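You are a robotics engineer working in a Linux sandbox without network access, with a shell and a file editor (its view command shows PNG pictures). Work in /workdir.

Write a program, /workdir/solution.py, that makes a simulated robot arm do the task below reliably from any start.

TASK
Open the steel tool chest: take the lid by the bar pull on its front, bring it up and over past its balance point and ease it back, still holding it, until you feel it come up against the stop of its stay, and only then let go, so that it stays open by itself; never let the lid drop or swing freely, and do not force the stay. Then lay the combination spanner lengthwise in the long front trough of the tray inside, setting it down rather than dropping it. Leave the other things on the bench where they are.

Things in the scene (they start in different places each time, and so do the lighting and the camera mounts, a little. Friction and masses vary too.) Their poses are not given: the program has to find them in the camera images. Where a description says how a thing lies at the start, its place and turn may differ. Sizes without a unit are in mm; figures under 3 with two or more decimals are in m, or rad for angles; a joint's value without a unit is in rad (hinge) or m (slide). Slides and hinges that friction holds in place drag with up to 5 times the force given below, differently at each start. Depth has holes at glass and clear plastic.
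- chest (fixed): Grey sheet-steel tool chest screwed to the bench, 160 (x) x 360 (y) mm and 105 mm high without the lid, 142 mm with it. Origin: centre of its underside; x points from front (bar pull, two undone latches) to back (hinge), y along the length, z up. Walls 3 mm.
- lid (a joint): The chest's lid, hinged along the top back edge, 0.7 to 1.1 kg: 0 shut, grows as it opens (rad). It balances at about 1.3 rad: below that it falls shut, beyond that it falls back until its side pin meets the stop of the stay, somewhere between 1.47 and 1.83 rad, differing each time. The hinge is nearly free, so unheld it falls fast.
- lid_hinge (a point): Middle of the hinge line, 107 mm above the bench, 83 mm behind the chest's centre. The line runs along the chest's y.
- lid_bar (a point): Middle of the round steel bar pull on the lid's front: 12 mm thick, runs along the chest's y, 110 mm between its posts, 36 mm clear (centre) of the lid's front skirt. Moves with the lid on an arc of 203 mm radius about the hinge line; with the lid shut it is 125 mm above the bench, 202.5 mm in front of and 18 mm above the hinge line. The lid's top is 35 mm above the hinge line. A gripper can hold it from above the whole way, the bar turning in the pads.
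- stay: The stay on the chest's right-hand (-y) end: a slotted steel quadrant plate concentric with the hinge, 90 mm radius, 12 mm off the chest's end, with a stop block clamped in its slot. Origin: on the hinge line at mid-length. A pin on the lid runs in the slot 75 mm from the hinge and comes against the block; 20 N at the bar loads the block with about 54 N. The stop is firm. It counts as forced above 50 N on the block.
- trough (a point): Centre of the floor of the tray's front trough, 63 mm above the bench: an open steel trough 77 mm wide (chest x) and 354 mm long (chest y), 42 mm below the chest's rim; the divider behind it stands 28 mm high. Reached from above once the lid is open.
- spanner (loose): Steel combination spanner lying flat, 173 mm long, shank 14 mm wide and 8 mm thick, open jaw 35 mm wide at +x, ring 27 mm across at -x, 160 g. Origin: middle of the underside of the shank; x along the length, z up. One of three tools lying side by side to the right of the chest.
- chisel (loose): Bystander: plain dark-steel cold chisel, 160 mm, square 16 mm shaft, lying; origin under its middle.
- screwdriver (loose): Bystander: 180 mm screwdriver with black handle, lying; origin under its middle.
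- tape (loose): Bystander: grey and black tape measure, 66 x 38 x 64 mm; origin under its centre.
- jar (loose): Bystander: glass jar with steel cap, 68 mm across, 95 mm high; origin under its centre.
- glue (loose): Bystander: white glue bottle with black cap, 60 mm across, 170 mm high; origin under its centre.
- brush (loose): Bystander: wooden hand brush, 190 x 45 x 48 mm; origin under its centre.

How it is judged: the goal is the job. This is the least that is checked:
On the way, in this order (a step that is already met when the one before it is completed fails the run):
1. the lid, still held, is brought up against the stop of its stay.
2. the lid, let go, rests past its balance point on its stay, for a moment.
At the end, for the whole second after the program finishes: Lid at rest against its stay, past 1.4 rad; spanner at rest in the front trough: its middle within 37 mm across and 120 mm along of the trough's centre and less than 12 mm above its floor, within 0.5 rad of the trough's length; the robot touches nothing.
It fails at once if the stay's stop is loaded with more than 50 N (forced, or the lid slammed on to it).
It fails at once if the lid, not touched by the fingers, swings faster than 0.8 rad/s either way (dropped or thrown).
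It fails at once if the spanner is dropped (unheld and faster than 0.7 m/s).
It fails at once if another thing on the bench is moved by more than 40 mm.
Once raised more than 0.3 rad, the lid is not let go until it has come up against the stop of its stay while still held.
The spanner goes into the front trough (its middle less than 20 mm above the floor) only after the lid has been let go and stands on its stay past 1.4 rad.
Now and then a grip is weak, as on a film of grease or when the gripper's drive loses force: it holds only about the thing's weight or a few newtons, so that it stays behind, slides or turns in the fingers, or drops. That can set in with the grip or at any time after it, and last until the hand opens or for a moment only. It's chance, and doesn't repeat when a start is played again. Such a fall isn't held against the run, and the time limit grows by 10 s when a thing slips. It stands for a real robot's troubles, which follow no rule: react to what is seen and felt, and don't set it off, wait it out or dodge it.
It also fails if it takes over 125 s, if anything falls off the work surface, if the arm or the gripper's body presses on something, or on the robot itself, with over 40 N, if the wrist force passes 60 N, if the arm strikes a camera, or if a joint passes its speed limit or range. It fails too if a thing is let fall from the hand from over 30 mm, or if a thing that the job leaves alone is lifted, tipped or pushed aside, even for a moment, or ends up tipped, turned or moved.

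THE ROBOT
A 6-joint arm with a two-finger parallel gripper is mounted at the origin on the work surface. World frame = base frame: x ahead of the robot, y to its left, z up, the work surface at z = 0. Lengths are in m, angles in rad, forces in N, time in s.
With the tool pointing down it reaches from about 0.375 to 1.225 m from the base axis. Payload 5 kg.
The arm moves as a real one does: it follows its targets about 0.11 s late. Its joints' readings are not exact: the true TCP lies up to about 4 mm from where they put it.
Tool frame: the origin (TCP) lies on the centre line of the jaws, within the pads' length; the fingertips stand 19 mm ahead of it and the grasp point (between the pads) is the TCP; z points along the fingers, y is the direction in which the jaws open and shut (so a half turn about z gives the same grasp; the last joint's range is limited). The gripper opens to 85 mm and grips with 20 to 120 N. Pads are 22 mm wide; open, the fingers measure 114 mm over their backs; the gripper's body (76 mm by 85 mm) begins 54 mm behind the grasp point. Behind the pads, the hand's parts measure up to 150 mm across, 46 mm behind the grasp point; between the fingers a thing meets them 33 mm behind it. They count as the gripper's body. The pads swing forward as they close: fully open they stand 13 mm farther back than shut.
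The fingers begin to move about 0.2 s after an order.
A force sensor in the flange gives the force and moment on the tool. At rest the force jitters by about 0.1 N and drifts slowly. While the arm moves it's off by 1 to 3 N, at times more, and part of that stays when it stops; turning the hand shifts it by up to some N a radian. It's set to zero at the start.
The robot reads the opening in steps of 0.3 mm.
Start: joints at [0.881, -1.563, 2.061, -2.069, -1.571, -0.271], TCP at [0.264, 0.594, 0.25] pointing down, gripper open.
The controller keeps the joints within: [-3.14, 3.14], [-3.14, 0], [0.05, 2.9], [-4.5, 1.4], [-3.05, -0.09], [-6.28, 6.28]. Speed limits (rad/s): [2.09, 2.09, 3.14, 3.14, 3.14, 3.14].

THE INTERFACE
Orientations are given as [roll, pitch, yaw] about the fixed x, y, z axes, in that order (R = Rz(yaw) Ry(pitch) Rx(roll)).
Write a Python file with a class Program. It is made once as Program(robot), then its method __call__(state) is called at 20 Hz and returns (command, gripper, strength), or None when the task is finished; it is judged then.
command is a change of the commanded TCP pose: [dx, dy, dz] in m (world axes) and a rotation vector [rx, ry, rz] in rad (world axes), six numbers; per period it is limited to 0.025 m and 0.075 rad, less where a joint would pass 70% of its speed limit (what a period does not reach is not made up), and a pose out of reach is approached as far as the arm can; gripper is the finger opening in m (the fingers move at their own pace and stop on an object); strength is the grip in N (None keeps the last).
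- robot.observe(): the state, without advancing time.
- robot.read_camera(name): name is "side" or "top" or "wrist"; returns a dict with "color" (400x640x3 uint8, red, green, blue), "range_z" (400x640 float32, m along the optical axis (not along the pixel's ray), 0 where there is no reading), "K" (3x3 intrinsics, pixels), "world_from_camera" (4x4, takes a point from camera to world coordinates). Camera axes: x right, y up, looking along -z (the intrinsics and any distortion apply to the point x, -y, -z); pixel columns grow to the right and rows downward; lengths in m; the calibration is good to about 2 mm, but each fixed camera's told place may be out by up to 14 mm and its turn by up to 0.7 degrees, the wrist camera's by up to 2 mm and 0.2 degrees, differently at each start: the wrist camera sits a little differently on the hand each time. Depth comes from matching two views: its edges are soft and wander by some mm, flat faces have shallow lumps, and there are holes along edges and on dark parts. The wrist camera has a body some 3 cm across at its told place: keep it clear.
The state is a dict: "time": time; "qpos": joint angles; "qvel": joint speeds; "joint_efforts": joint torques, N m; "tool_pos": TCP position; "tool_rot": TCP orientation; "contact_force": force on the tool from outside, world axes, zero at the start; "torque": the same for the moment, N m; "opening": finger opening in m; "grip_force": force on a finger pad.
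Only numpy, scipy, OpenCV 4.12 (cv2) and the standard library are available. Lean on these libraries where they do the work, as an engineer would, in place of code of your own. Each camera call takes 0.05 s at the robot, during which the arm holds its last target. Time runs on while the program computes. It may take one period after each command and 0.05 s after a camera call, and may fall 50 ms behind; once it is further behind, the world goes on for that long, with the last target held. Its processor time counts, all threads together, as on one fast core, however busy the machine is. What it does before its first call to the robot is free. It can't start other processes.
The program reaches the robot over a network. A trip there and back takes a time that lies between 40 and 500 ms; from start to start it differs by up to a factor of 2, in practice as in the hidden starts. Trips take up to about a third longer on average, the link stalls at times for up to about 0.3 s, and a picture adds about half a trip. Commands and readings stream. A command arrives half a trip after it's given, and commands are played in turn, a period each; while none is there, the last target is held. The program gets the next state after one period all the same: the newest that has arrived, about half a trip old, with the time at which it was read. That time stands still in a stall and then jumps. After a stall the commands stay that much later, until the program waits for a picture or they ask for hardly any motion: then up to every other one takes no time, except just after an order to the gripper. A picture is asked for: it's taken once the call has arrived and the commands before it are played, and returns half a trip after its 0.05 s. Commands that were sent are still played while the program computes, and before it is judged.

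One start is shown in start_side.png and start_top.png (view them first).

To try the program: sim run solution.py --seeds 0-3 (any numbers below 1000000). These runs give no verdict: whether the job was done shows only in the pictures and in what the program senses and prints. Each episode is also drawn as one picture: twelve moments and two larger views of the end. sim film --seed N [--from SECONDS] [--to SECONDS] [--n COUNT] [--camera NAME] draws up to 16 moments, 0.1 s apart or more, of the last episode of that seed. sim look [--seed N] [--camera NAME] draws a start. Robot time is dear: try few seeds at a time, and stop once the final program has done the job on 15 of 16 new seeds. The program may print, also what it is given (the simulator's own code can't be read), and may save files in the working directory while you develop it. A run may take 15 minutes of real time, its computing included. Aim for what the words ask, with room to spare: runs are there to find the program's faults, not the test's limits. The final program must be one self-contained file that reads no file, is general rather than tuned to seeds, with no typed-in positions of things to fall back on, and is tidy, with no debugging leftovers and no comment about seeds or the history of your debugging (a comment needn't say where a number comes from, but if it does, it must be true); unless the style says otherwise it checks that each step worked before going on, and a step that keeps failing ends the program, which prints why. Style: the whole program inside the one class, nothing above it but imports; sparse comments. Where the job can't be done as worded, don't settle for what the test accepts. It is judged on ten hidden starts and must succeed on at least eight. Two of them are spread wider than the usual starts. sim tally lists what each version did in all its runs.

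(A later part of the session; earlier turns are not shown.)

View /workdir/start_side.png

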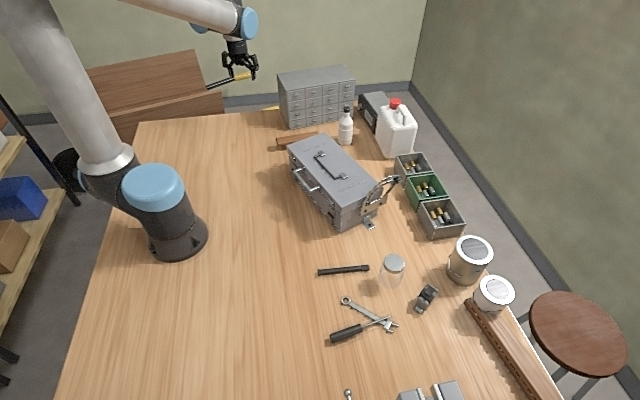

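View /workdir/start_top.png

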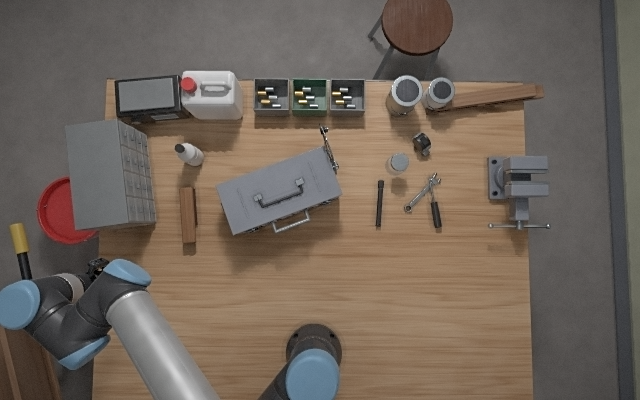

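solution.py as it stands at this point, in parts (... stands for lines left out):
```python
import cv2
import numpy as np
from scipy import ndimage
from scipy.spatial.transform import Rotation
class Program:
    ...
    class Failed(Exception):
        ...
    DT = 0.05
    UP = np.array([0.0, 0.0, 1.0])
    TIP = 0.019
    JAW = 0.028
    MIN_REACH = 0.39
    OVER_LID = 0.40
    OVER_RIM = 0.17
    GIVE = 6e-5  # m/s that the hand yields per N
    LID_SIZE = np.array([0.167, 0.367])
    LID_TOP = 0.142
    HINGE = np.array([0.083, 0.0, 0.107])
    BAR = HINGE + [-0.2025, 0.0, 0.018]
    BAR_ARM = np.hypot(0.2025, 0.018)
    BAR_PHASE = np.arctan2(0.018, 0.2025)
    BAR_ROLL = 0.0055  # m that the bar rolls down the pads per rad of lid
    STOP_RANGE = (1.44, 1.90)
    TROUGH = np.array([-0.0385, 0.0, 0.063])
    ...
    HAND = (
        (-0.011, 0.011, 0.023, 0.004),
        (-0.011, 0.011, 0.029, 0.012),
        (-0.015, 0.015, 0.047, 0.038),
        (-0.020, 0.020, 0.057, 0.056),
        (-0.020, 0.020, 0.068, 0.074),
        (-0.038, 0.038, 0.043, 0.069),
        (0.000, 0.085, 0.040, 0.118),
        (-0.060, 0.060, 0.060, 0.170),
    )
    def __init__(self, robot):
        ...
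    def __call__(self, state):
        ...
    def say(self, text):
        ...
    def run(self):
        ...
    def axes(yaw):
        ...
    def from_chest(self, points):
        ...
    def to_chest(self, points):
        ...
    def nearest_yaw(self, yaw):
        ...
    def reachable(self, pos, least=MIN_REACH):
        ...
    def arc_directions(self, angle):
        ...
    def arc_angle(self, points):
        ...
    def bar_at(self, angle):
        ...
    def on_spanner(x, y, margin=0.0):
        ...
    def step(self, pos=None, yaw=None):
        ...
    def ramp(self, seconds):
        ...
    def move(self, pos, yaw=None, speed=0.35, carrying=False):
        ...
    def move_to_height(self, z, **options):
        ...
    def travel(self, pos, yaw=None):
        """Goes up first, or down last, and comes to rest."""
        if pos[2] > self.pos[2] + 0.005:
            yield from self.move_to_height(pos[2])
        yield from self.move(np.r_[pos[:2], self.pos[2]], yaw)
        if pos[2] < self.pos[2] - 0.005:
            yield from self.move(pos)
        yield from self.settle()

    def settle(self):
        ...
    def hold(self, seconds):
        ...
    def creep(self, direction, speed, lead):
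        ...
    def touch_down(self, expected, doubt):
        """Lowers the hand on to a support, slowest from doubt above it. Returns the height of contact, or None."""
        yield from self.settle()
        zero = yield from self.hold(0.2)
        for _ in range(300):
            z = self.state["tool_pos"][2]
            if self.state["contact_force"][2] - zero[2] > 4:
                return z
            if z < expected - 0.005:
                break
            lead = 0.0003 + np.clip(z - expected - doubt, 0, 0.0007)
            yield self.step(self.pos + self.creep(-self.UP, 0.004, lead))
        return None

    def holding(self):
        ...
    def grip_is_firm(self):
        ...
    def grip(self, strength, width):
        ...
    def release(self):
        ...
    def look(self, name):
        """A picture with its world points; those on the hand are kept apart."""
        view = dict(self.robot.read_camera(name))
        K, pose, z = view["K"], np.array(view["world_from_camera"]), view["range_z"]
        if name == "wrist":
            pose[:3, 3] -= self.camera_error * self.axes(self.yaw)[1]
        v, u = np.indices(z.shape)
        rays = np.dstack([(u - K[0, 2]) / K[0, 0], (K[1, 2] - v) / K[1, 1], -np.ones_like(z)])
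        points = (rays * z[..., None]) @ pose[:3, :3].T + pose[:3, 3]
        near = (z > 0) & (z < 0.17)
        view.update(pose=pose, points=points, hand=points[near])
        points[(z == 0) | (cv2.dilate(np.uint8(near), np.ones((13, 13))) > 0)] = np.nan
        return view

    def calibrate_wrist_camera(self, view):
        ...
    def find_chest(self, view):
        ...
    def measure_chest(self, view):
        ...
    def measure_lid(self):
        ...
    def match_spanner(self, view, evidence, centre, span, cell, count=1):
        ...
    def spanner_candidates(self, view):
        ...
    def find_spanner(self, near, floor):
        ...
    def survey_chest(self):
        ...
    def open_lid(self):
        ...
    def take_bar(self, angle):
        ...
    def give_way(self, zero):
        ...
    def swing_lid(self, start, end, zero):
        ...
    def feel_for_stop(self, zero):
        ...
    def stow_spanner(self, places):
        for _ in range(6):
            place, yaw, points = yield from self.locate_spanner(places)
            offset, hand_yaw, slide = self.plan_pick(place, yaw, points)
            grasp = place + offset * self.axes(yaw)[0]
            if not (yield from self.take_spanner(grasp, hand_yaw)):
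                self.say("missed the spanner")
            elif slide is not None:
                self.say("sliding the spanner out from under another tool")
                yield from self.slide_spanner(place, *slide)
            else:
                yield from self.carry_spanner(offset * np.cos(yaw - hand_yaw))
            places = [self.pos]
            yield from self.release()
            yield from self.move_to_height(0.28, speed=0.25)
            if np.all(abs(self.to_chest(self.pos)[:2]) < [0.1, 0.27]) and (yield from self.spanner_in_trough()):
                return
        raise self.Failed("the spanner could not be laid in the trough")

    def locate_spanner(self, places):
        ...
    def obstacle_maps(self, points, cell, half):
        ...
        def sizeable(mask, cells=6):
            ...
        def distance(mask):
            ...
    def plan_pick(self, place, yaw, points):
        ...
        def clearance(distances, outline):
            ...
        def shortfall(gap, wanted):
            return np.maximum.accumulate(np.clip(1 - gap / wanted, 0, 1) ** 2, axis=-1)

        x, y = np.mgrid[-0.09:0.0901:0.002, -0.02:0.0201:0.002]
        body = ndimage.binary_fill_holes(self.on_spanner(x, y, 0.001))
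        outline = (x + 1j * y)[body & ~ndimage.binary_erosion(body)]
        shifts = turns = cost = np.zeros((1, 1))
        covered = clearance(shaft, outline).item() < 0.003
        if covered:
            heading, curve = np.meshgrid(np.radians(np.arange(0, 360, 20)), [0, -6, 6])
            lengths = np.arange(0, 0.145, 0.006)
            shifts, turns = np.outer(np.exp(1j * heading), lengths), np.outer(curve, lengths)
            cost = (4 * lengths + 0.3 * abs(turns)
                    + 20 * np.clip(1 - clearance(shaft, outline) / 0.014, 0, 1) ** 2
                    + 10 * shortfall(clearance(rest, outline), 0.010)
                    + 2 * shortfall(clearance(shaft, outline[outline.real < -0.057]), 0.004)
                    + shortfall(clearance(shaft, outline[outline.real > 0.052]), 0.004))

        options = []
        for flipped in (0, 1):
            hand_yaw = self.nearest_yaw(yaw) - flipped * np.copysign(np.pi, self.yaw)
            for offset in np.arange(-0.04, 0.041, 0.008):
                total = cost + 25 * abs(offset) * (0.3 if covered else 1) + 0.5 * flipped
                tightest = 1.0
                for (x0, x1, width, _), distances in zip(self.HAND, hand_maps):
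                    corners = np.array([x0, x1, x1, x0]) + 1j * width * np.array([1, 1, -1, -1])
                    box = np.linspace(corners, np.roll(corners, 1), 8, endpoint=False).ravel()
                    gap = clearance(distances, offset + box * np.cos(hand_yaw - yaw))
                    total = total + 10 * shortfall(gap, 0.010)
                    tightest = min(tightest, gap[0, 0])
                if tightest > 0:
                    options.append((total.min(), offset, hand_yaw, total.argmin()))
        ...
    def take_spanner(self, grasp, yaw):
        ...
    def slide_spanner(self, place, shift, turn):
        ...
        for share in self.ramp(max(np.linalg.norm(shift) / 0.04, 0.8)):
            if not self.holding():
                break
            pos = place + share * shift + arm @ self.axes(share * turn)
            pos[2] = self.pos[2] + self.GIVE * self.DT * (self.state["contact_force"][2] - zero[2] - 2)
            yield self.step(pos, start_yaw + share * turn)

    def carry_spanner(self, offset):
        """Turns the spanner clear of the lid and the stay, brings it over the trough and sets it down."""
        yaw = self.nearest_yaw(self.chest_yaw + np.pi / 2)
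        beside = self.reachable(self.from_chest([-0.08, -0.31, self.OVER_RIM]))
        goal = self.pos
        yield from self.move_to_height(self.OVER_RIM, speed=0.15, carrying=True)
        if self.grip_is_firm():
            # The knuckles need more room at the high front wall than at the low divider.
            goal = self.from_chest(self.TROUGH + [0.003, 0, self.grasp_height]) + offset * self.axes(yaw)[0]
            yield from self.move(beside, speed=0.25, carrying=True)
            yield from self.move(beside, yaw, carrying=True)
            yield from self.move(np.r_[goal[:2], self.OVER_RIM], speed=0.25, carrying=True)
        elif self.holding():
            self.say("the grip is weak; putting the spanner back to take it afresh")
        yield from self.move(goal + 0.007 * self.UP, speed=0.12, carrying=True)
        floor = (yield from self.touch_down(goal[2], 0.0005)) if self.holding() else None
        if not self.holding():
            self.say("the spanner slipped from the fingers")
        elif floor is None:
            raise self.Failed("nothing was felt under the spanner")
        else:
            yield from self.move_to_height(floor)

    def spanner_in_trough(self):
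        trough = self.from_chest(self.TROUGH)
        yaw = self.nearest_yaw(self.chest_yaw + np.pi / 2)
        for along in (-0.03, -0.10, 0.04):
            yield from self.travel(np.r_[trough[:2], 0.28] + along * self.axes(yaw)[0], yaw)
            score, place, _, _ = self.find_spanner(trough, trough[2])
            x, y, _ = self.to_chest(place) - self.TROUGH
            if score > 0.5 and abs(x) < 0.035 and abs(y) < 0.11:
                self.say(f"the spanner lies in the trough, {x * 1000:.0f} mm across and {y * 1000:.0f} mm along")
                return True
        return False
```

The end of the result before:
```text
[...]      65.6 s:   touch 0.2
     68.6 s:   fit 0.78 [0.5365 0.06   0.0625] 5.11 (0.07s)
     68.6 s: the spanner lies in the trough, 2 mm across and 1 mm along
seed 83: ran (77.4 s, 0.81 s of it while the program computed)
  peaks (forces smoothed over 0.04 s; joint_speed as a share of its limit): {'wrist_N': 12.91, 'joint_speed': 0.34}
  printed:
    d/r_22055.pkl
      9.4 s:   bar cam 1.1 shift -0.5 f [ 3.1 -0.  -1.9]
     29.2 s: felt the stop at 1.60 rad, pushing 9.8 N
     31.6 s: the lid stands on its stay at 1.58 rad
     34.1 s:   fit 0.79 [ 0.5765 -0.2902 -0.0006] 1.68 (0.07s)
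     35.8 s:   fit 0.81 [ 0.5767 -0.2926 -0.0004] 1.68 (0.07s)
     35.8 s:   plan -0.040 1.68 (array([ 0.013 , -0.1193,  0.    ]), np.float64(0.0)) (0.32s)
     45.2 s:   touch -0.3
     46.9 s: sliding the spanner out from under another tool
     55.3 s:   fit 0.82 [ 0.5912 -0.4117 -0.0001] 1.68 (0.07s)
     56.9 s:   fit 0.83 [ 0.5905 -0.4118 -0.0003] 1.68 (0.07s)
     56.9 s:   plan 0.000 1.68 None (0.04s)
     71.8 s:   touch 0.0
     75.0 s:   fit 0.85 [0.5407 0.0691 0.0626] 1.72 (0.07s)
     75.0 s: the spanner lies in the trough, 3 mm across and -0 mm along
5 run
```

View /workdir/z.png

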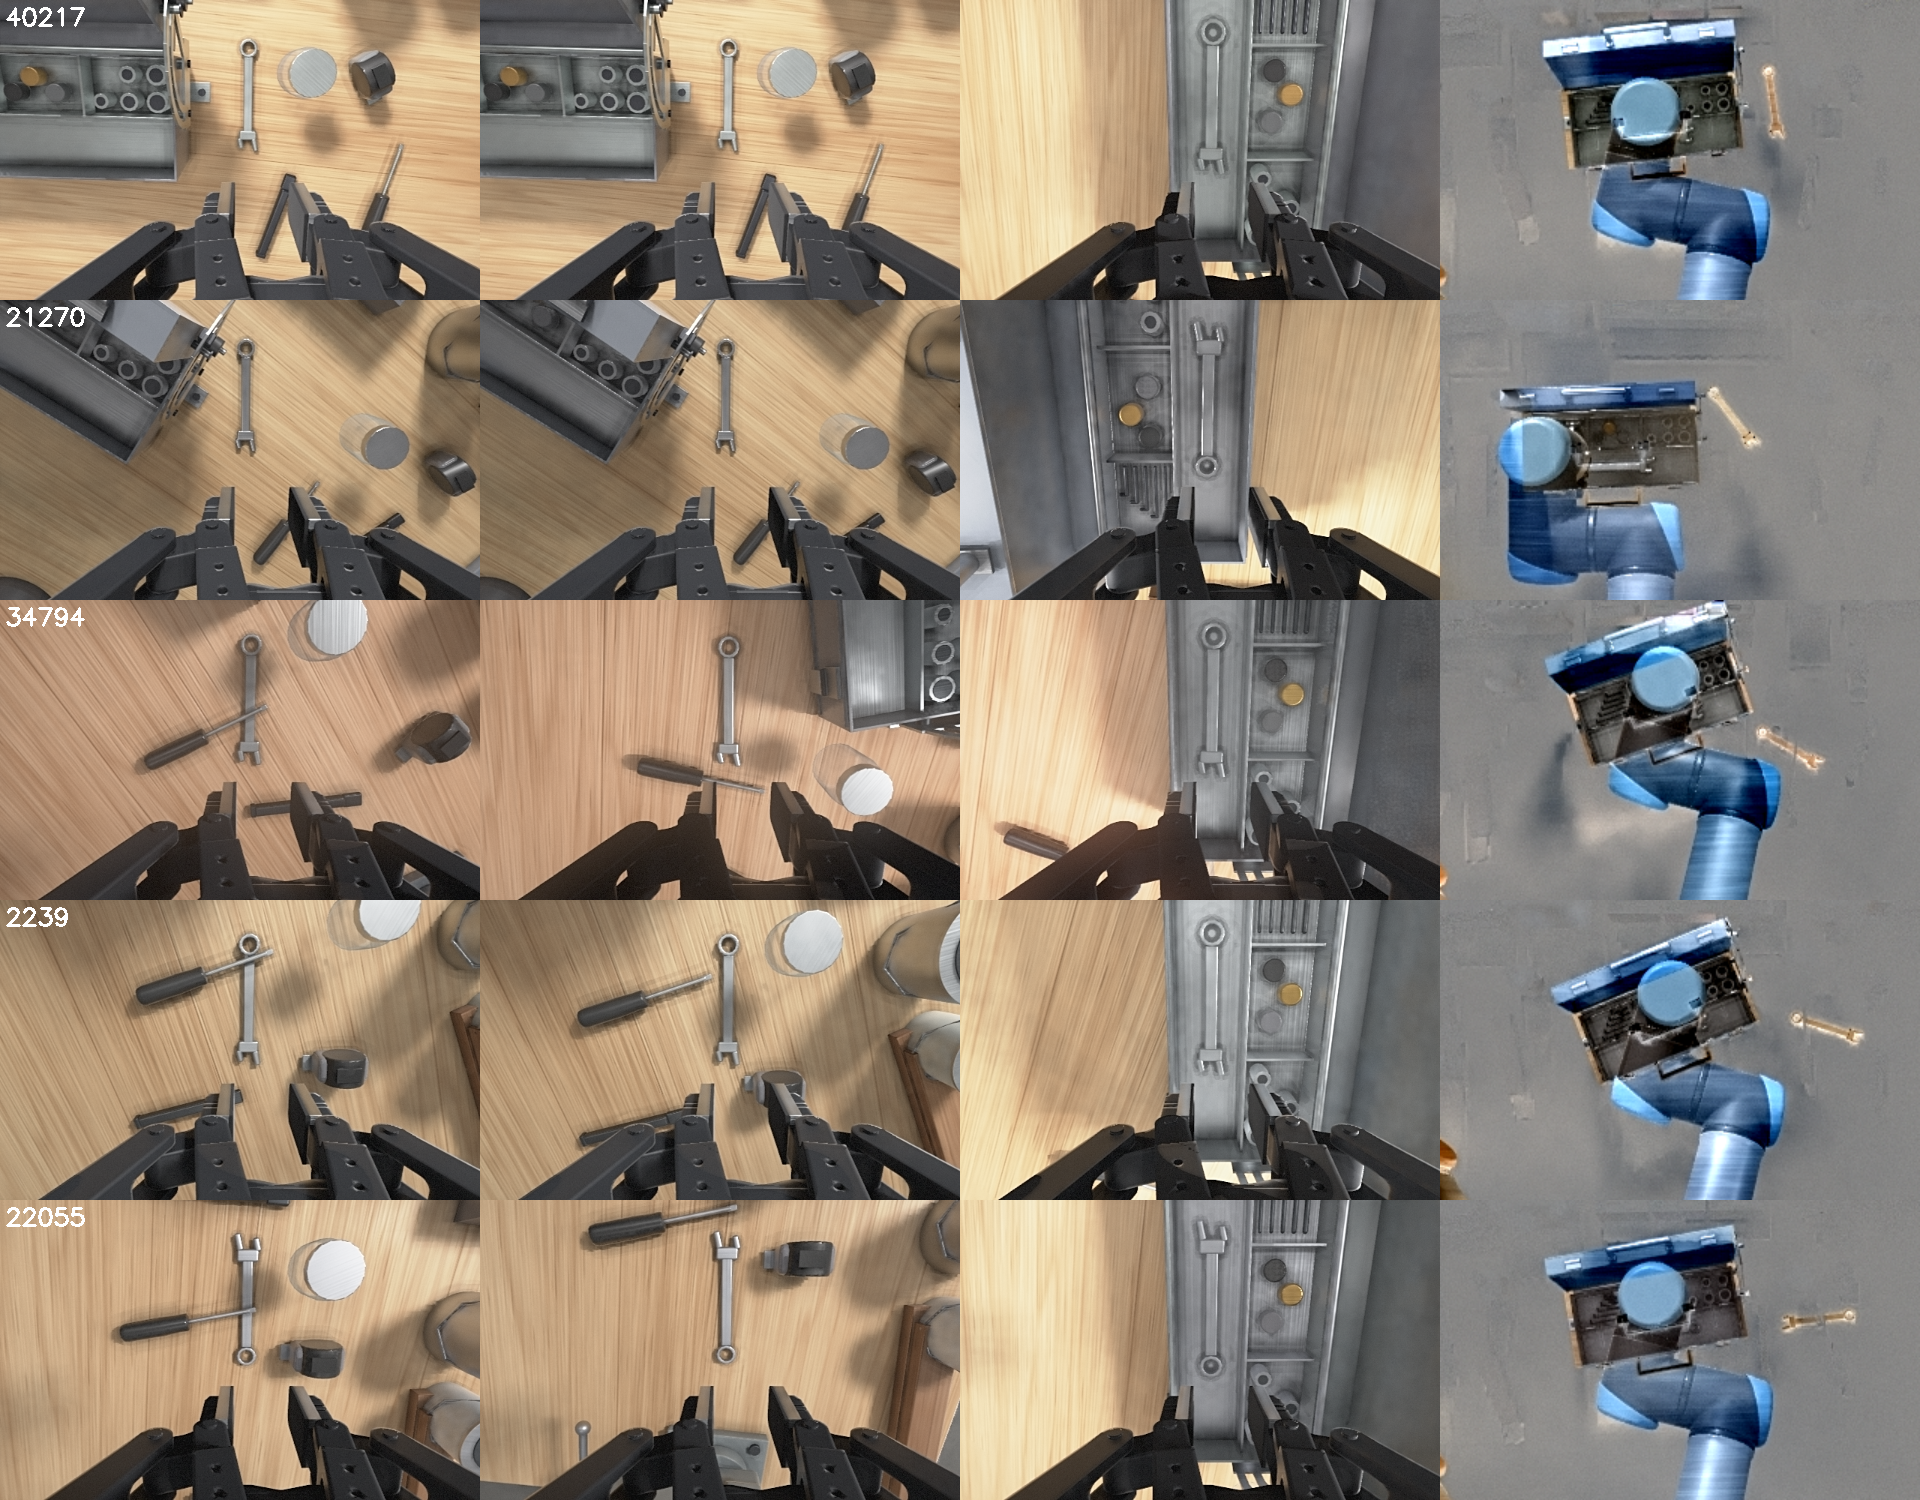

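```bash
cd /workdir; python3 - <<'E'
s=open('solution.py').read()
def rep(a,b):
    global s
    assert s.count(a)==1,a
    s=s.replace(a,b)
rep("                tightest = 1.0\n","")
rep('''                    gap = clearance(distances, offset + box * np.cos(hand_yaw - yaw))
                    total = total + 10 * shortfall(gap, 0.010)
                    tightest = min(tightest, gap[0, 0])
                if tightest > 0:
''','''                    tightness = shortfall(clearance(distances, offset + box * np.cos(hand_yaw - yaw)), 0.010)
                    total = total + np.where(tightness < 1, 10 * tightness, np.inf)
                if np.isfinite(total.min()):
''')
open('solution.py','w').write(s)
E
cat > inj.py <<'E'

_D = Program
class Program(_D):
    done = set(); until = -1
    def __call__(s, st):
        r = super().__call__(st)
        if r is None: return r
        g = s.steps; n = []
        while g is not None: n.append(g.gi_code.co_name); g = g.gi_yieldfrom
        c = s.to_chest(s.pos)
        ev = dict(lid='swing_lid' in n and s.arc_angle(s.pos) > .7, early='swing_lid' in n,
                  mid='carry_spanner' in n and s.pos[2] > .169 and c[1] > -.30, rim='carry_spanner' in n and s.pos[2] > .169 and c[1] > -.15)
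        for k in FAULTS:
            if k not in s.done and ev.get(k) and st['time'] > s.until + 4:
                s.done.add(k); s.until = st['time'] + (2.2 if k == 'early' else .4); s.say('INJECT ' + k)
        return (r[0], .026, r[2]) if st['time'] < s.until else r
    def feel_for_stop(s, z):
        h = s.holding(); r = yield from super().feel_for_stop(z)
        if r and 'open' in FAULTS and 'open' not in s.done: s.done.add('open'); return False
        return r
    def grip_is_firm(s):
        if 'weak' in FAULTS and 'weak' not in s.done and s.pos[2] > .1: s.done.add('weak'); return False
        return super().grip_is_firm()
E
(cat solution.py dbg.py inj.py; echo "FAULTS=['early','open','mid']") > dev.py; sim run dev.py --seeds 3 | grep -v -e cand
(cat solution.py dbg.py inj.py; echo "FAULTS=['weak','rim']") > dev.py; sim run dev.py --seeds 5 | grep -v -e cand
```

```text
seed 3: ran (102.02 s, 0.81 s of it while the program computed)
  peaks (forces smoothed over 0.04 s; joint_speed as a share of its limit): {'wrist_N': 12.26, 'joint_speed': 0.37}
  printed:
    d/r_29968.pkl
      8.9 s:   bar cam 0.2 shift 0.0 f [ 3.2  0.8 -1.8]
      8.9 s: INJECT early
     11.9 s:   WEAK 5 g 0.0 op 0.0
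     15.5 s: lost the bar; the lid is at 0.03 rad
     20.9 s:   bar cam 0.2 shift 0.0 f [ 3.   0.6 -1.1]
     35.0 s: felt the stop at 1.51 rad, pushing 10.9 N
     37.5 s: lost the bar; the lid is at 1.49 rad
     41.2 s:   bar cam 0.2 shift 0.0 f [0.8 0.3 1. ]
     48.8 s: felt the stop at 1.51 rad, pushing 9.1 N
     51.3 s: the lid stands on its stay at 1.49 rad
     54.2 s:   fit 0.82 [ 0.5846 -0.3561 -0.0008] 0.98 (0.08s)
     56.6 s:   fit 0.81 [ 0.5861 -0.3554 -0.0008] 0.99 (0.07s)
     56.6 s:   plan -0.024 0.99 None (0.04s)
     65.1 s:   touch 0.2
     70.5 s: INJECT mid
     71.6 s: the spanner slipped from the fingers
     74.0 s:   fit 0.16 [0.6739 0.104  0.062 ] 1.86 (0.07s)
     75.6 s:   fit 0.16 [0.6939 0.0315 0.0621] 1.82 (0.07s)
     77.4 s:   fit 0.17 [0.6731 0.1062 0.0616] 1.85 (0.06s)
     79.7 s:   fit 0.45 [ 0.555  -0.2003 -0.0018] 2.26 (0.06s)
     81.9 s:   fit 0.78 [ 0.5593 -0.2009 -0.0008] 2.31 (0.07s)
     81.9 s:   plan -0.032 2.31 None (0.05s)
     96.5 s:   touch 0.1
     99.5 s:   fit 0.89 [0.5708 0.0563 0.0623] 1.82 (0.08s)
     99.5 s: the spanner lies in the trough, 2 mm across and -1 mm along
seed 3 drawn, picture: /workdir/pics/film_22_3.png
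1 run
seed 5: ran (58.34 s, 0.57 s of it while the program computed)
  peaks (forces smoothed over 0.04 s; joint_speed as a share of its limit): {'wrist_N': 16.24, 'joint_speed': 0.36}
  printed:
    d/r_13533.pkl
      7.3 s:   bar cam -0.2 shift 0.0 f [ 1.9  0.3 -0.3]
     20.0 s: felt the stop at 1.50 rad, pushing 9.9 N
     22.2 s: the lid stands on its stay at 1.48 rad
     24.6 s:   fit 0.83 [ 0.4688 -0.139  -0.0024] 5.09 (0.08s)
     26.0 s:   fit 0.81 [ 0.4685 -0.1391 -0.0023] 5.09 (0.07s)
     26.0 s:   plan 0.000 1.95 None (0.04s)
     31.8 s:   touch 1.4
     34.9 s: the grip is weak; putting the spanner back to take it afresh
     40.2 s:   touch 0.2
     43.8 s:   fit 0.82 [ 0.469  -0.1389 -0.0025] 5.09 (0.06s)
     45.3 s:   fit 0.82 [ 0.4688 -0.139  -0.0023] 5.09 (0.07s)
     45.3 s:   plan 0.000 1.95 None (0.04s)
     52.8 s: INJECT rim
     53.8 s: the spanner slipped from the fingers
     56.1 s:   fit 0.74 [0.4622 0.1414 0.0604] 4.88 (0.07s)
     56.1 s: the spanner lies in the trough, -4 mm across and -78 mm along
seed 5 drawn, picture: /workdir/pics/film_23_5.png
1 run
```

```bash
cd /workdir; python3 - <<'E'
s=open('solution.py').read()
def rep(a,b):
    global s
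    assert s.count(a)==1,a
    s=s.replace(a,b)
rep('''        if self.grip_is_firm():
            # The knuckles''','''        yield from self.settle()
        if self.grip_is_firm() and self.spanner_hangs_level():
            # The knuckles''')
rep('''            self.say("the grip is weak; putting the spanner back to take it afresh")
''','''            self.say("the grip is poor; putting the spanner back to take it afresh")
            self.strength = 20
''')
rep('''    def spanner_in_trough(self):''','''    def spanner_hangs_level(self):
        x, y, z = self.axes(self.yaw) @ (self.look("wrist")["hand"] - self.state["tool_pos"]).T
        return np.sum((abs(x - 0.03) < 0.008) & (abs(y) < 0.014) & (abs(z + 0.013) < 0.006)) > 200

    def spanner_in_trough(self):''')
rep('''mm along")
                return True
''','''mm along")
                return True
            if score < 0.25:
                break
''')
rep("those on the hand are kept apart","those on or in the hand are kept apart")
open('solution.py','w').write(s)
E
cat >> dbg.py <<'E'
    def spanner_hangs_level(self):
        x, y, z = self.axes(self.yaw) @ (self.look("wrist")["hand"] - self.state["tool_pos"]).T
        m = (abs(x - 0.03) < 0.008) & (abs(y) < 0.014); print('level', m.sum(), np.percentile(z[m], [10, 50, 90]) if m.any() else '')
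        return super().spanner_hangs_level()
E
(cat solution.py dbg.py inj.py; echo "FAULTS=['lid']") > dev.py; sim run dev.py --seeds 44 | grep -v -e cand; cat solution.py; awk 'length>120' solution.py
```

```text
seed 44: ran (34.04 s, 0.42 s of it while the program computed)
  peaks (forces smoothed over 0.04 s; joint_speed as a share of its limit): {'wrist_N': 26.05, 'joint_speed': 0.37}
  printed:
    d/r_34921.pkl
      9.0 s:   bar cam 1.6 shift -0.5 f [ 2.5 -1.  -2. ]
     12.7 s: INJECT lid
     24.7 s: felt the stop at 1.53 rad, pushing 11.0 N
     27.1 s: the lid stands on its stay at 1.51 rad
     30.0 s:   fit 0.91 [ 0.6176 -0.289   0.0001] 1.58 (0.09s)
     31.6 s:   fit 0.91 [ 0.6175 -0.289   0.0001] 1.58 (0.07s)
     31.6 s: giving up: there is no room for the hand at the spanner
seed 44 drawn, picture: /workdir/pics/film_24_44.png
1 run
import cv2
import numpy as np
from scipy import ndimage
from scipy.spatial.transform import Rotation


class Program:
    """Opens the chest against its stay, then lays the spanner in the front trough."""

    class Failed(Exception):
        pass

    DT = 0.05
    UP = np.array([0.0, 0.0, 1.0])
    TIP = 0.019
    JAW = 0.028
    MIN_REACH = 0.39
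    OVER_LID = 0.40
    OVER_RIM = 0.17
    GIVE = 6e-5  # m/s that the hand yields per N

    LID_SIZE = np.array([0.167, 0.367])
    LID_TOP = 0.142
    HINGE = np.array([0.083, 0.0, 0.107])
    BAR = HINGE + [-0.2025, 0.0, 0.018]
    BAR_ARM = np.hypot(0.2025, 0.018)
    BAR_PHASE = np.arctan2(0.018, 0.2025)
    BAR_ROLL = 0.0055  # m that the bar rolls down the pads per rad of lid
    STOP_RANGE = (1.44, 1.90)
    TROUGH = np.array([-0.0385, 0.0, 0.063])

    # Boxes round the hand as it holds the spanner: x from, x to, half width, height over the bench.
    HAND = (
        (-0.011, 0.011, 0.023, 0.004),
        (-0.011, 0.011, 0.029, 0.012),
        (-0.015, 0.015, 0.047, 0.038),
        (-0.020, 0.020, 0.057, 0.056),
        (-0.020, 0.020, 0.068, 0.074),
        (-0.038, 0.038, 0.043, 0.069),
        (0.000, 0.085, 0.040, 0.118),
        (-0.060, 0.060, 0.060, 0.170),
    )

    def __init__(self, robot):
        cv2.setNumThreads(1)
        self.robot = robot
        self.state = robot.observe()
        self.pos = np.array(self.state["tool_pos"])
        self.yaw = self.state["tool_rot"][2]
        self.jaw, self.strength = self.JAW, 20
        self.camera_error = 0.0
        self.grasp_height = None
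        self.chest = self.chest_yaw = None
        self.steps = self.run()

    def __call__(self, state):
        self.state = state
        try:
            return next(self.steps, None)
        except self.Failed as reason:
            self.say(f"giving up: {reason}")
            return None

    def say(self, text):
        print(f"{self.state['time']:5.1f} s: {text}")

    def run(self):
        view = self.look("top")
        if not (self.find_chest(view) or self.find_chest(self.look("side"))):
            raise self.Failed("the chest is not to be seen")
        places = self.spanner_candidates(view)
        yield from self.survey_chest()
        yield from self.open_lid()
        yield from self.stow_spanner(places)

    # Geometry

    @staticmethod
    def axes(yaw):
        """The axes of a frame turned about z, as rows."""
        return Rotation.from_euler("z", yaw).as_matrix().T

    def from_chest(self, points):
        return self.chest + np.asarray(points) @ self.axes(self.chest_yaw)

    def to_chest(self, points):
        return (points - self.chest) @ self.axes(self.chest_yaw).T

    def nearest_yaw(self, yaw):
        """The closest hand yaw that gives the same grasp and spares the last joint's range."""
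        current = np.clip(self.yaw, -np.pi, np.pi)
        return yaw + np.pi * np.round((current - yaw) / np.pi)

    def reachable(self, pos, least=MIN_REACH):
        return np.r_[pos[:2] * max(1, least / np.hypot(*pos[:2])), pos[2]]

    def arc_directions(self, angle):
        """World directions at the bar: away from the hinge, and towards opening."""
        c, s = np.cos(angle + self.BAR_PHASE), np.sin(angle + self.BAR_PHASE)
        return np.array([[-c, 0, s], [s, 0, c]]) @ self.axes(self.chest_yaw)

    def arc_angle(self, points):
        x, _, z = (self.to_chest(points) - self.HINGE).T
        return np.arctan2(z, -x) - self.BAR_PHASE

    def bar_at(self, angle):
        return self.from_chest(self.HINGE) + self.BAR_ARM * self.arc_directions(angle)[0]

    @staticmethod
    def on_spanner(x, y, margin=0.0):
        y = abs(y)
        ring = abs(np.hypot(x + 0.072, y) - 0.0105) < 0.003 + margin
        shank = (abs(x) < 0.060 + margin) & (y < 0.007 + margin)
        head = (abs(x - 0.062) < 0.009 + margin) & (y < 0.014 + margin)
        prongs = (abs(x - 0.077) < 0.010 + margin) & (abs(y - 0.012) < 0.005 + margin)
        return ring | shank | head | prongs

    # Motion

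    def step(self, pos=None, yaw=None):
        pos = self.pos if pos is None else pos
        yaw = self.yaw if yaw is None else yaw
        command = np.r_[pos - self.pos, 0, 0, yaw - self.yaw]
        self.pos, self.yaw = pos, yaw
        return command, self.jaw, self.strength

    def ramp(self, seconds):
        """Eases from 0 to 1, at a peak rate of 1 / seconds."""
        count = int(np.pi / 2 * max(seconds, 0.2) / self.DT) + 2
        return (1 - np.cos(np.linspace(0, np.pi, count))) / 2

    def move(self, pos, yaw=None, speed=0.35, carrying=False):
        start, start_yaw = self.pos, self.yaw
        turn = 0 if yaw is None else yaw - start_yaw
        length = np.linalg.norm(pos - start)
        least = min(self.MIN_REACH, np.hypot(*start[:2]), np.hypot(*pos[:2]))
        for share in self.ramp(max(length / speed, np.sqrt(length), abs(turn) / 1.2))[1:]:
            if carrying and not self.holding():
                return
            yield self.step(self.reachable(start + share * (pos - start), least), start_yaw + share * turn)

    def move_to_height(self, z, **options):
        yield from self.move(np.r_[self.pos[:2], z], **options)

    def travel(self, pos, yaw=None):
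        """Goes up first, or down last, and comes to rest."""
        if pos[2] > self.pos[2] + 0.005:
            yield from self.move_to_height(pos[2])
        yield from self.move(np.r_[pos[:2], self.pos[2]], yaw)
        if pos[2] < self.pos[2] - 0.005:
            yield from self.move(pos)
        yield from self.settle()

    def settle(self):
        for _ in range(40):
            yield self.step()
            still = np.abs(self.state["qvel"]).max() < 0.01
            if still and np.linalg.norm(self.state["tool_pos"] - self.pos) < 0.0004:
                return
        if still and not self.holding():
            self.pos = np.array(self.state["tool_pos"])

    def hold(self, seconds):
        """Stays put and returns the mean force."""
        forces = []
        for _ in range(round(seconds / self.DT)):
            yield self.step()
            forces.append(self.state["contact_force"])
        return np.mean(forces, axis=0)

    def creep(self, direction, speed, lead):
        """The next advance towards a contact: at most lead past the last reading, so delay cannot build up force."""
        ahead = (self.pos - self.state["tool_pos"]) @ direction
        return np.clip(lead - ahead, 0, speed * self.DT) * direction

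    def touch_down(self, expected, doubt):
        """Lowers the hand on to a support, slowest from doubt above it. Returns the height of contact, or None."""
        yield from self.settle()
        zero = yield from self.hold(0.2)
        for _ in range(300):
            z = self.state["tool_pos"][2]
            if self.state["contact_force"][2] - zero[2] > 4:
                return z
            if z < expected - 0.005:
                break
            lead = 0.0003 + np.clip(z - expected - doubt, 0, 0.0007)
            yield self.step(self.pos + self.creep(-self.UP, 0.004, lead))
        return None

    def holding(self):
        return self.jaw == 0 and self.state["opening"] > 0.006

    def grip_is_firm(self):
        return self.holding() and self.state["grip_force"] > 0.5 * self.strength

    def grip(self, strength, width):
        self.jaw, self.strength = 0.0, strength
        for _ in range(40):
            yield self.step()
            if self.state["opening"] < width + 0.002:
                break
        yield from self.hold(0.3)
        return abs(self.state["opening"] - width) < 0.004

    def release(self):
        self.jaw = self.JAW
        for _ in range(60):
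            yield self.step()
            if self.state["opening"] > self.JAW - 0.002:
                return
        raise self.Failed("the fingers do not open")

    # Vision

    def look(self, name):
        """A picture with its world points; those on or in the hand are kept apart."""
        view = dict(self.robot.read_camera(name))
        K, pose, z = view["K"], np.array(view["world_from_camera"]), view["range_z"]
        if name == "wrist":
            pose[:3, 3] -= self.camera_error * self.axes(self.yaw)[1]
        v, u = np.indices(z.shape)
        rays = np.dstack([(u - K[0, 2]) / K[0, 0], (K[1, 2] - v) / K[1, 1], -np.ones_like(z)])
        points = (rays * z[..., None]) @ pose[:3, :3].T + pose[:3, 3]
        near = (z > 0) & (z < 0.17)
        view.update(pose=pose, points=points, hand=points[near])
        points[(z == 0) | (cv2.dilate(np.uint8(near), np.ones((13, 13))) > 0)] = np.nan
        return view

    def calibrate_wrist_camera(self, view):
        """Takes the camera's sideways error from the pads, which stand evenly about the tool axis."""
        side = self.axes(self.yaw)[1]
        x, y, z = self.axes(self.yaw) @ (view["hand"] - self.state["tool_pos"]).T
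        pads = (abs(x) < 0.014) & (abs(y) < 0.022) & (abs(z) < 0.014)
        left, right = y[pads & (y > 0)], y[pads & (y < 0)]
        if min(len(left), len(right)) > 100:
            error = np.clip((np.percentile(left, 2) + np.percentile(right, 75)) / 2, -0.003, 0.003)
            self.camera_error += error
            view["points"] -= error * side

    def find_chest(self, view):
        points = view["points"]
        level = abs(points[..., 2] - self.LID_TOP) < 0.03
        mask = cv2.morphologyEx(np.uint8(level), cv2.MORPH_CLOSE, np.ones((3, 3)))
        count, labels = cv2.connectedComponents(cv2.morphologyEx(mask, cv2.MORPH_OPEN, np.ones((9, 9))))
        best = 0.08
        for label in range(1, count):
            centre, size, angle = cv2.minAreaRect(np.float32(points[(labels == label) & level, :2]))
            misfit = np.abs(np.sort(size) - self.LID_SIZE).sum()
            if misfit < best:
                best, self.chest = misfit, np.r_[centre, 0]
                yaw = np.radians(angle + 90 * (size[0] > size[1]))
                bearing = np.arctan2(centre[1], centre[0])
                self.chest_yaw = yaw + np.pi * np.round((bearing - yaw) / np.pi)
        return self.chest is not None

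    def measure_chest(self, view):
        """Refines the chest's pose from the lid's long edges and the bar."""
        points = view["points"].reshape(-1, 3)
        points = points[abs(points[:, 2] - self.LID_TOP) < 0.03]
        x, y, z = self.to_chest(points).T
        middle = (abs(x) < 0.06) & (abs(y) < 0.15)
        if middle.sum() < 1000:
            return False
        top = np.median(z[middle])
        lid = (abs(z - top) < 0.004) & (abs(x) < 0.13)
        rows = [(at, x[lid & (abs(y - at) < 0.003)]) for at in np.arange(-0.14, 0.14, 0.006)]
        midline = [(at, (row.min() + row.max()) / 2) for at, row in rows
                   if len(row) > 100 and abs(np.ptp(row) - self.LID_SIZE[0]) < 0.007]
        if len(midline) < 15:
            return False
        slope, shift = np.polyfit(*np.transpose(midline), 1)
        self.chest = self.from_chest([shift, 0, top - self.LID_TOP])
        self.chest_yaw -= np.arctan(slope)

        x, y, z = (self.to_chest(points) - self.BAR).T
        bar = (abs(x) < 0.012) & (abs(y) < 0.12) & (abs(z - 0.003) < 0.006)
        if bar.sum() < 300:
            return False
        ends = np.percentile(y[bar], [1, 99])
        sides = np.percentile(x[bar & (abs(y - ends.mean()) < 0.04)], [3, 97])
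        self.chest = self.from_chest([sides.mean(), ends.mean(), 0])
        return np.ptp(ends) > 0.105

    def measure_lid(self):
        """The lid's angle, from where the bar stands on its arc."""
        for x in (0.0, -0.04):
            yield from self.travel(self.from_chest([x, -0.03, self.OVER_LID]))
            points = self.look("wrist")["points"].reshape(-1, 3)
            back, along, up = (self.to_chest(points) - self.HINGE).T
            bar = (abs(np.hypot(back, up) - self.BAR_ARM) < 0.01) & (abs(along) < 0.045) & (up > 0.01) & (back < 0.1)
            if bar.sum() > 100:
                return np.median(self.arc_angle(points[bar]))
        raise self.Failed("the lid's bar is not to be seen")

    def match_spanner(self, view, evidence, centre, span, cell, count=1):
        """The best fits (score, place, yaw) of the spanner's outline to an image, in the level plane through centre."""
        corner = centre - [span, span, 0]
        plane = np.array([[cell, 0, 0, 0], [0, cell, 0, 0], [*corner, 1]]).T
        warp = view["K"] @ np.diag([1, -1, -1]) @ np.linalg.inv(view["pose"])[:3] @ plane
        flat = cv2.warpPerspective(np.float32(evidence), warp, (int(2 * span / cell),) * 2,
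                                   flags=cv2.INTER_LINEAR | cv2.WARP_INVERSE_MAP)
        half = int(0.1 / cell)
        y, x = np.mgrid[-half:half + 1, -half:half + 1] * cell
        yaws, scores = np.radians(np.arange(0, 360, 5)), []
        for yaw in yaws:
            local = (x + 1j * y) * np.exp(-1j * yaw)
            inside, edge, around = (self.on_spanner(local.real, local.imag, m) for m in (0, 0.003, 0.010))
            around &= ~edge
            template = np.float32(inside / inside.sum() - around / around.sum())
            scores.append(cv2.matchTemplate(flat, template, cv2.TM_CCORR))
        scores = np.array(scores)
        best, fits = scores.max(axis=0), []
        for _ in range(count):
            _, score, _, (col, row) = cv2.minMaxLoc(best)
            place = corner + cell * np.array([col + half, row + half, 0])
            fits.append((score, place, yaws[scores[:, row, col].argmax()]))
            cv2.circle(best, (col, row), half, -1, cv2.FILLED)
        return fits

    def spanner_candidates(self, view):
        """Places where a fixed camera sees something grey and slightly raised that has the right shape."""
        red, _, blue = np.float32(view["color"]).transpose(2, 0, 1) + 1
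        height = np.nan_to_num(view["points"][..., 2])
        low = ndimage.binary_erosion(abs(height) < 0.04, iterations=3)
        mm = np.uint8(np.clip(height * 1000 + 100, 0, 255))
        raised = np.clip((np.float32(mm) - cv2.medianBlur(mm, 25)) / 6, -1, 1)
        tint = blue / red
        grey = np.clip((tint - np.median(tint[low]) - 0.04) / 0.15, 0, 1)
        bright = np.clip((blue / np.median(blue[low]) - 0.55) / 0.35, 0, 1)
        evidence = (grey + raised) / 2 * bright * low
        return [place for _, place, _ in self.match_spanner(view, evidence, self.chest, 0.9, 0.004, count=3)]
< truncated lines 345-371 >
....3])), self.chest_yaw + np.pi / 2)
            view = self.look("wrist")
            self.calibrate_wrist_camera(view)
            if self.measure_chest(view):
                return
        raise self.Failed("the lid and its bar could not be measured")

    def open_lid(self):
        angle = 0.0
        for _ in range(4):
            at_stop = False
            zero = yield from self.take_bar(angle)
            if zero is not None:
                yield from self.swing_lid(angle, max(self.STOP_RANGE[0], angle - 0.06), zero)
                at_stop = yield from self.feel_for_stop(zero)
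            yield from self.release()
            yield from self.move_to_height(self.OVER_LID, speed=0.2)
            angle = yield from self.measure_lid()
            if at_stop and angle > 1.4:
                self.say(f"the lid stands on its stay at {angle:.2f} rad")
                return
            self.say(f"lost the bar; the lid is at {angle:.2f} rad")
            angle = angle if angle > 0.1 else 0.0
        raise self.Failed("the lid could not be brought to its stop")

    def take_bar(self, angle):
        """Grips the bar and centres the hand on it. Returns the free hand's force reading, or None on a miss."""
        bar = self.bar_at(angle) - 0.004 * self.UP
        back = self.axes(self.chest_yaw)[0]
        yield from self.move(np.r_[bar[:2], self.pos[2]], self.chest_yaw + np.pi / 2)
        yield from self.move(bar, speed=0.18)
        yield from self.settle()
        zero = yield from self.hold(0.25)
        if not (yield from self.grip(28, 0.012)):
            return None
        for _ in range(4):
            push = ((yield from self.hold(0.15)) - zero) @ back
            if abs(push) < 4:
                break
            yield self.step(self.pos + np.clip(push / 18000, -0.0015, 0.0015) * back)
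            yield from self.hold(0.6)
        if angle == 0:
            self.chest = self.chest + self.pos - bar
        return zero

    def give_way(self, zero):
        """A step that relieves the forces which the hinge would have to take."""
        outward = self.arc_directions(self.arc_angle(self.state["tool_pos"]))[0]
        directions = np.array([outward, self.axes(self.chest_yaw)[1]])
        force = directions @ (self.state["contact_force"] - zero)
        # Yielding farther outwards draws the pads off the bar, so only a large force may do it.
        if np.linalg.norm(self.pos - self.from_chest(self.HINGE)) > self.BAR_ARM + 0.002 + 0.005 * outward[2]:
            force[0] -= np.clip(force[0], 0, 15)
        return self.GIVE * self.DT * force @ directions

    def swing_lid(self, start, end, zero):
        angles = start + (end - start) * self.ramp(max(abs(end - start) / 0.3, 1))
        path = [self.bar_at(angle) + self.BAR_ROLL * min(angle, 1.1) * self.UP for angle in angles]
        for advance in np.diff(path, axis=0):
            if not self.holding() or start < end < self.arc_angle(self.pos):
                break
            yield self.step(self.pos + advance + self.give_way(zero))
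        yield from self.hold(0.4)

    def feel_for_stop(self, zero):
        """Eases the lid back until the push needed rises, and stays, above the pads' drag. False if the bar is lost."""
        pushes = []
        while self.holding():
            angle = self.arc_angle(self.pos)
            if angle > self.STOP_RANGE[1]:
                raise self.Failed("the stay's stop was not felt")
            onward = self.arc_directions(angle)[1]
            pushes.append((zero - self.state["contact_force"]) @ onward)
            drag = min(np.median(pushes[-60:-15]), 4.5) if len(pushes) > 30 else 3.0
            if len(pushes) > 10 and self.state["opening"] > 0.016:
                self.say(f"felt the stop part the fingers at {angle:.2f} rad")
                return True
            if np.mean(pushes[-2:]) > drag + 2:
                yield from self.hold(0.5)
                push = (zero - (yield from self.hold(0.3))) @ onward
                if push > drag + 4.5:
                    self.say(f"felt the stop at {angle:.2f} rad, pushing {push:.1f} N")
                    return True
                yield self.step(self.pos + 0.0005 * onward)
            yield self.step(self.pos + self.creep(onward, 0.003, 0.0015) + self.give_way(zero))
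        return False

    # The spanner

    def stow_spanner(self, places):
        for _ in range(6):
            place, yaw, points = yield from self.locate_spanner(places)
            offset, hand_yaw, slide = self.plan_pick(place, yaw, points)
            grasp = place + offset * self.axes(yaw)[0]
            if not (yield from self.take_spanner(grasp, hand_yaw)):
                self.say("missed the spanner")
            elif slide is not None:
                self.say("sliding the spanner out from under another tool")
                yield from self.slide_spanner(place, *slide)
            else:
                yield from self.carry_spanner(offset * np.cos(yaw - hand_yaw))
            places = [self.pos]
            yield from self.release()
            yield from self.move_to_height(0.28, speed=0.25)
            if np.all(abs(self.to_chest(self.pos)[:2]) < [0.1, 0.27]) and (yield from self.spanner_in_trough()):
                return
        raise self.Failed("the spanner could not be laid in the trough")

    def locate_spanner(self, places):
        for camera in (None, "side", "top"):
            if camera:
                yield from self.travel(self.reachable(self.from_chest([-0.1, 0.25, self.OVER_LID])))
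                places = self.spanner_candidates(self.look(camera))
            for near in places:
                yield from self.travel(self.reachable(np.r_[near[:2], self.OVER_LID]))
                score, place, yaw, wide = self.find_spanner(near, 0.0)
                if score < 0.4:
                    continue
                hand_yaw = self.nearest_yaw(yaw)
                over = place - 0.025 * self.axes(hand_yaw)[0]
                x, y, _ = self.to_chest(over)
                over[2] = 0.35 if x > -0.04 and abs(y) < 0.29 else 0.28
                yield from self.move(self.reachable(over), hand_yaw)
                yield from self.settle()
                score, place, yaw, close = self.find_spanner(place, 0.0)
                if score > 0.55:
                    return place, yaw, np.vstack([close, wide[wide[:, 2] > 0.03]])
        raise self.Failed("the spanner is not to be seen lying flat on the bench")

    def obstacle_maps(self, points, cell, half):
        """Distance maps in the spanner's frame: to raised thin shafts, to all else, and to what reaches each hand box."""
        index = np.round(points[:, :2] / cell).astype(int) + half
        keep = np.all((index >= 0) & (index <= 2 * half), axis=1)
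        height = np.zeros((2 * half + 1,) * 2)
        np.maximum.at(height, tuple(index[keep].T), points[keep, 2])
        x, y = np.mgrid[-half:half + 1, -half:half + 1] * cell
        height[self.on_spanner(x, y, 0.005) & (height < 0.0125)] = 0

        def sizeable(mask, cells=6):
            labels, _ = ndimage.label(mask, np.ones((3, 3)))
            return mask & (np.bincount(labels.ravel())[labels] >= cells)

        def distance(mask):
            return ndimage.distance_transform_edt(~mask, cell) if mask.any() else np.ones(mask.shape)

        raised = height > 0.0115
        bulky = distance(distance(~ndimage.binary_closing(raised)) > 0.0065) < 0.012
        shaft = distance(sizeable(raised & ~bulky & (height < 0.022), 25))
        rest = distance(sizeable((height > 0) & (bulky | (shaft > 0.005))))
        return shaft, rest, [distance(sizeable(height > box[3])) for box in self.HAND]

    def plan_pick(self, place, yaw, points):
        """Chooses the grasp's offset along the shank, the hand's yaw and, if a shaft lies over the spanner, a slide."""
        cell, half = 0.002, 140
        shaft, rest, hand_maps = self.obstacle_maps((points - [*place[:2], 0]) @ self.axes(yaw).T, cell, half)

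        # Plane points are complex numbers; shifts and turns are indexed by path and by step along it.
        def clearance(distances, outline):
            at = (shifts[..., None] + np.exp(1j * turns)[..., None] * outline) / cell
            return ndimage.map_coordinates(distances, [at.real + half, at.imag + half], order=0, mode="nearest").min(-1)

        def shortfall(gap, wanted):
            return np.maximum.accumulate(np.clip(1 - gap / wanted, 0, 1) ** 2, axis=-1)

        x, y = np.mgrid[-0.09:0.0901:0.002, -0.02:0.0201:0.002]
        body = ndimage.binary_fill_holes(self.on_spanner(x, y, 0.001))
        outline = (x + 1j * y)[body & ~ndimage.binary_erosion(body)]
        shifts = turns = cost = np.zeros((1, 1))
        covered = clearance(shaft, outline).item() < 0.003
        if covered:
            heading, curve = np.meshgrid(np.radians(np.arange(0, 360, 20)), [0, -6, 6])
            lengths = np.arange(0, 0.145, 0.006)
            shifts, turns = np.outer(np.exp(1j * heading), lengths), np.outer(curve, lengths)
            cost = (4 * lengths + 0.3 * abs(turns)
                    + 20 * np.clip(1 - clearance(shaft, outline) / 0.014, 0, 1) ** 2
                    + 10 * shortfall(clearance(rest, outline), 0.010)
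                    + 2 * shortfall(clearance(shaft, outline[outline.real < -0.057]), 0.004)
                    + shortfall(clearance(shaft, outline[outline.real > 0.052]), 0.004))

        options = []
        for flipped in (0, 1):
            hand_yaw = self.nearest_yaw(yaw) - flipped * np.copysign(np.pi, self.yaw)
            for offset in np.arange(-0.04, 0.041, 0.008):
                total = cost + 25 * abs(offset) * (0.3 if covered else 1) + 0.5 * flipped
                for (x0, x1, width, _), distances in zip(self.HAND, hand_maps):
                    corners = np.array([x0, x1, x1, x0]) + 1j * width * np.array([1, 1, -1, -1])
                    box = np.linspace(corners, np.roll(corners, 1), 8, endpoint=False).ravel()
                    tightness = shortfall(clearance(distances, offset + box * np.cos(hand_yaw - yaw)), 0.010)
                    total = total + np.where(tightness < 1, 10 * tightness, np.inf)
                if np.isfinite(total.min()):
                    options.append((total.min(), offset, hand_yaw, total.argmin()))
        if not options:
            raise self.Failed("there is no room for the hand at the spanner")
        _, offset, hand_yaw, best = min(options)
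        if not covered:
            return offset, hand_yaw, None
        shift = shifts.flat[best] * np.exp(1j * yaw)
        if shift == 0:
            raise self.Failed("the spanner cannot be freed without moving another tool")
        return offset, hand_yaw, (np.array([shift.real, shift.imag, 0]), turns.flat[best])

    def take_spanner(self, grasp, yaw):
        """Grips with the fingertips just clear of the bench, whose height is felt for the first time round."""
        yield from self.move(np.r_[grasp[:2], self.pos[2]], yaw)
        yield from self.move_to_height(grasp[2] + self.TIP + 0.004, speed=0.22)
        if self.grasp_height is None:
            bench = yield from self.touch_down(grasp[2] + self.TIP, 0.0028)
            if bench is None:
                return False
            self.grasp_height = bench + 0.0018 - grasp[2]
        yield from self.move_to_height(grasp[2] + self.grasp_height)
        yield from self.settle()
        for _ in range(2):
            if (yield from self.grip(50, 0.014)) and self.grip_is_firm():
                return True
            yield from self.release()
        return False

    def slide_spanner(self, place, shift, turn):
        """Moves the spanner along the bench, pressed lightly on to it."""
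        arm, start_yaw = self.pos - place, self.yaw
        zero = yield from self.hold(0.2)
        for share in self.ramp(max(np.linalg.norm(shift) / 0.04, 0.8)):
            if not self.holding():
                break
            pos = place + share * shift + arm @ self.axes(share * turn)
            pos[2] = self.pos[2] + self.GIVE * self.DT * (self.state["contact_force"][2] - zero[2] - 2)
            yield self.step(pos, start_yaw + share * turn)

    def carry_spanner(self, offset):
        """Turns the spanner clear of the lid and the stay, brings it over the trough and sets it down."""
        yaw = self.nearest_yaw(self.chest_yaw + np.pi / 2)
        beside = self.reachable(self.from_chest([-0.08, -0.31, self.OVER_RIM]))
        goal = self.pos
        yield from self.move_to_height(self.OVER_RIM, speed=0.15, carrying=True)
        yield from self.settle()
        if self.grip_is_firm() and self.spanner_hangs_level():
            # The knuckles need more room at the high front wall than at the low divider.
            goal = self.from_chest(self.TROUGH + [0.003, 0, self.grasp_height]) + offset * self.axes(yaw)[0]
            yield from self.move(beside, speed=0.25, carrying=True)
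            yield from self.move(beside, yaw, carrying=True)
            yield from self.move(np.r_[goal[:2], self.OVER_RIM], speed=0.25, carrying=True)
        elif self.holding():
            self.say("the grip is poor; putting the spanner back to take it afresh")
            self.strength = 20
        yield from self.move(goal + 0.007 * self.UP, speed=0.12, carrying=True)
        floor = (yield from self.touch_down(goal[2], 0.0005)) if self.holding() else None
        if not self.holding():
            self.say("the spanner slipped from the fingers")
        elif floor is None:
            raise self.Failed("nothing was felt under the spanner")
        else:
            yield from self.move_to_height(floor)

    def spanner_hangs_level(self):
        x, y, z = self.axes(self.yaw) @ (self.look("wrist")["hand"] - self.state["tool_pos"]).T
        return np.sum((abs(x - 0.03) < 0.008) & (abs(y) < 0.014) & (abs(z + 0.013) < 0.006)) > 200

    def spanner_in_trough(self):
        trough = self.from_chest(self.TROUGH)
        yaw = self.nearest_yaw(self.chest_yaw + np.pi / 2)
        for along in (-0.03, -0.10, 0.04):
            yield from self.travel(np.r_[trough[:2], 0.28] + along * self.axes(yaw)[0], yaw)
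            score, place, _, _ = self.find_spanner(trough, trough[2])
            x, y, _ = self.to_chest(place) - self.TROUGH
            if score > 0.5 and abs(x) < 0.035 and abs(y) < 0.11:
                self.say(f"the spanner lies in the trough, {x * 1000:.0f} mm across and {y * 1000:.0f} mm along")
                return True
            if score < 0.25:
                break
        return False
        """Wrist picture: the fit's score, the spanner's origin and yaw, and all points with their height over the floor."""
        score, place, yaw = self.match_spanner(view, steel, np.r_[near[:2], plane @ [*near[:2], 1] + 0.008], 0.3, 0.0025)[0]
        """Distance maps in the spanner's frame: to raised thin shafts, to all else, and to what reaches each hand box."""
```

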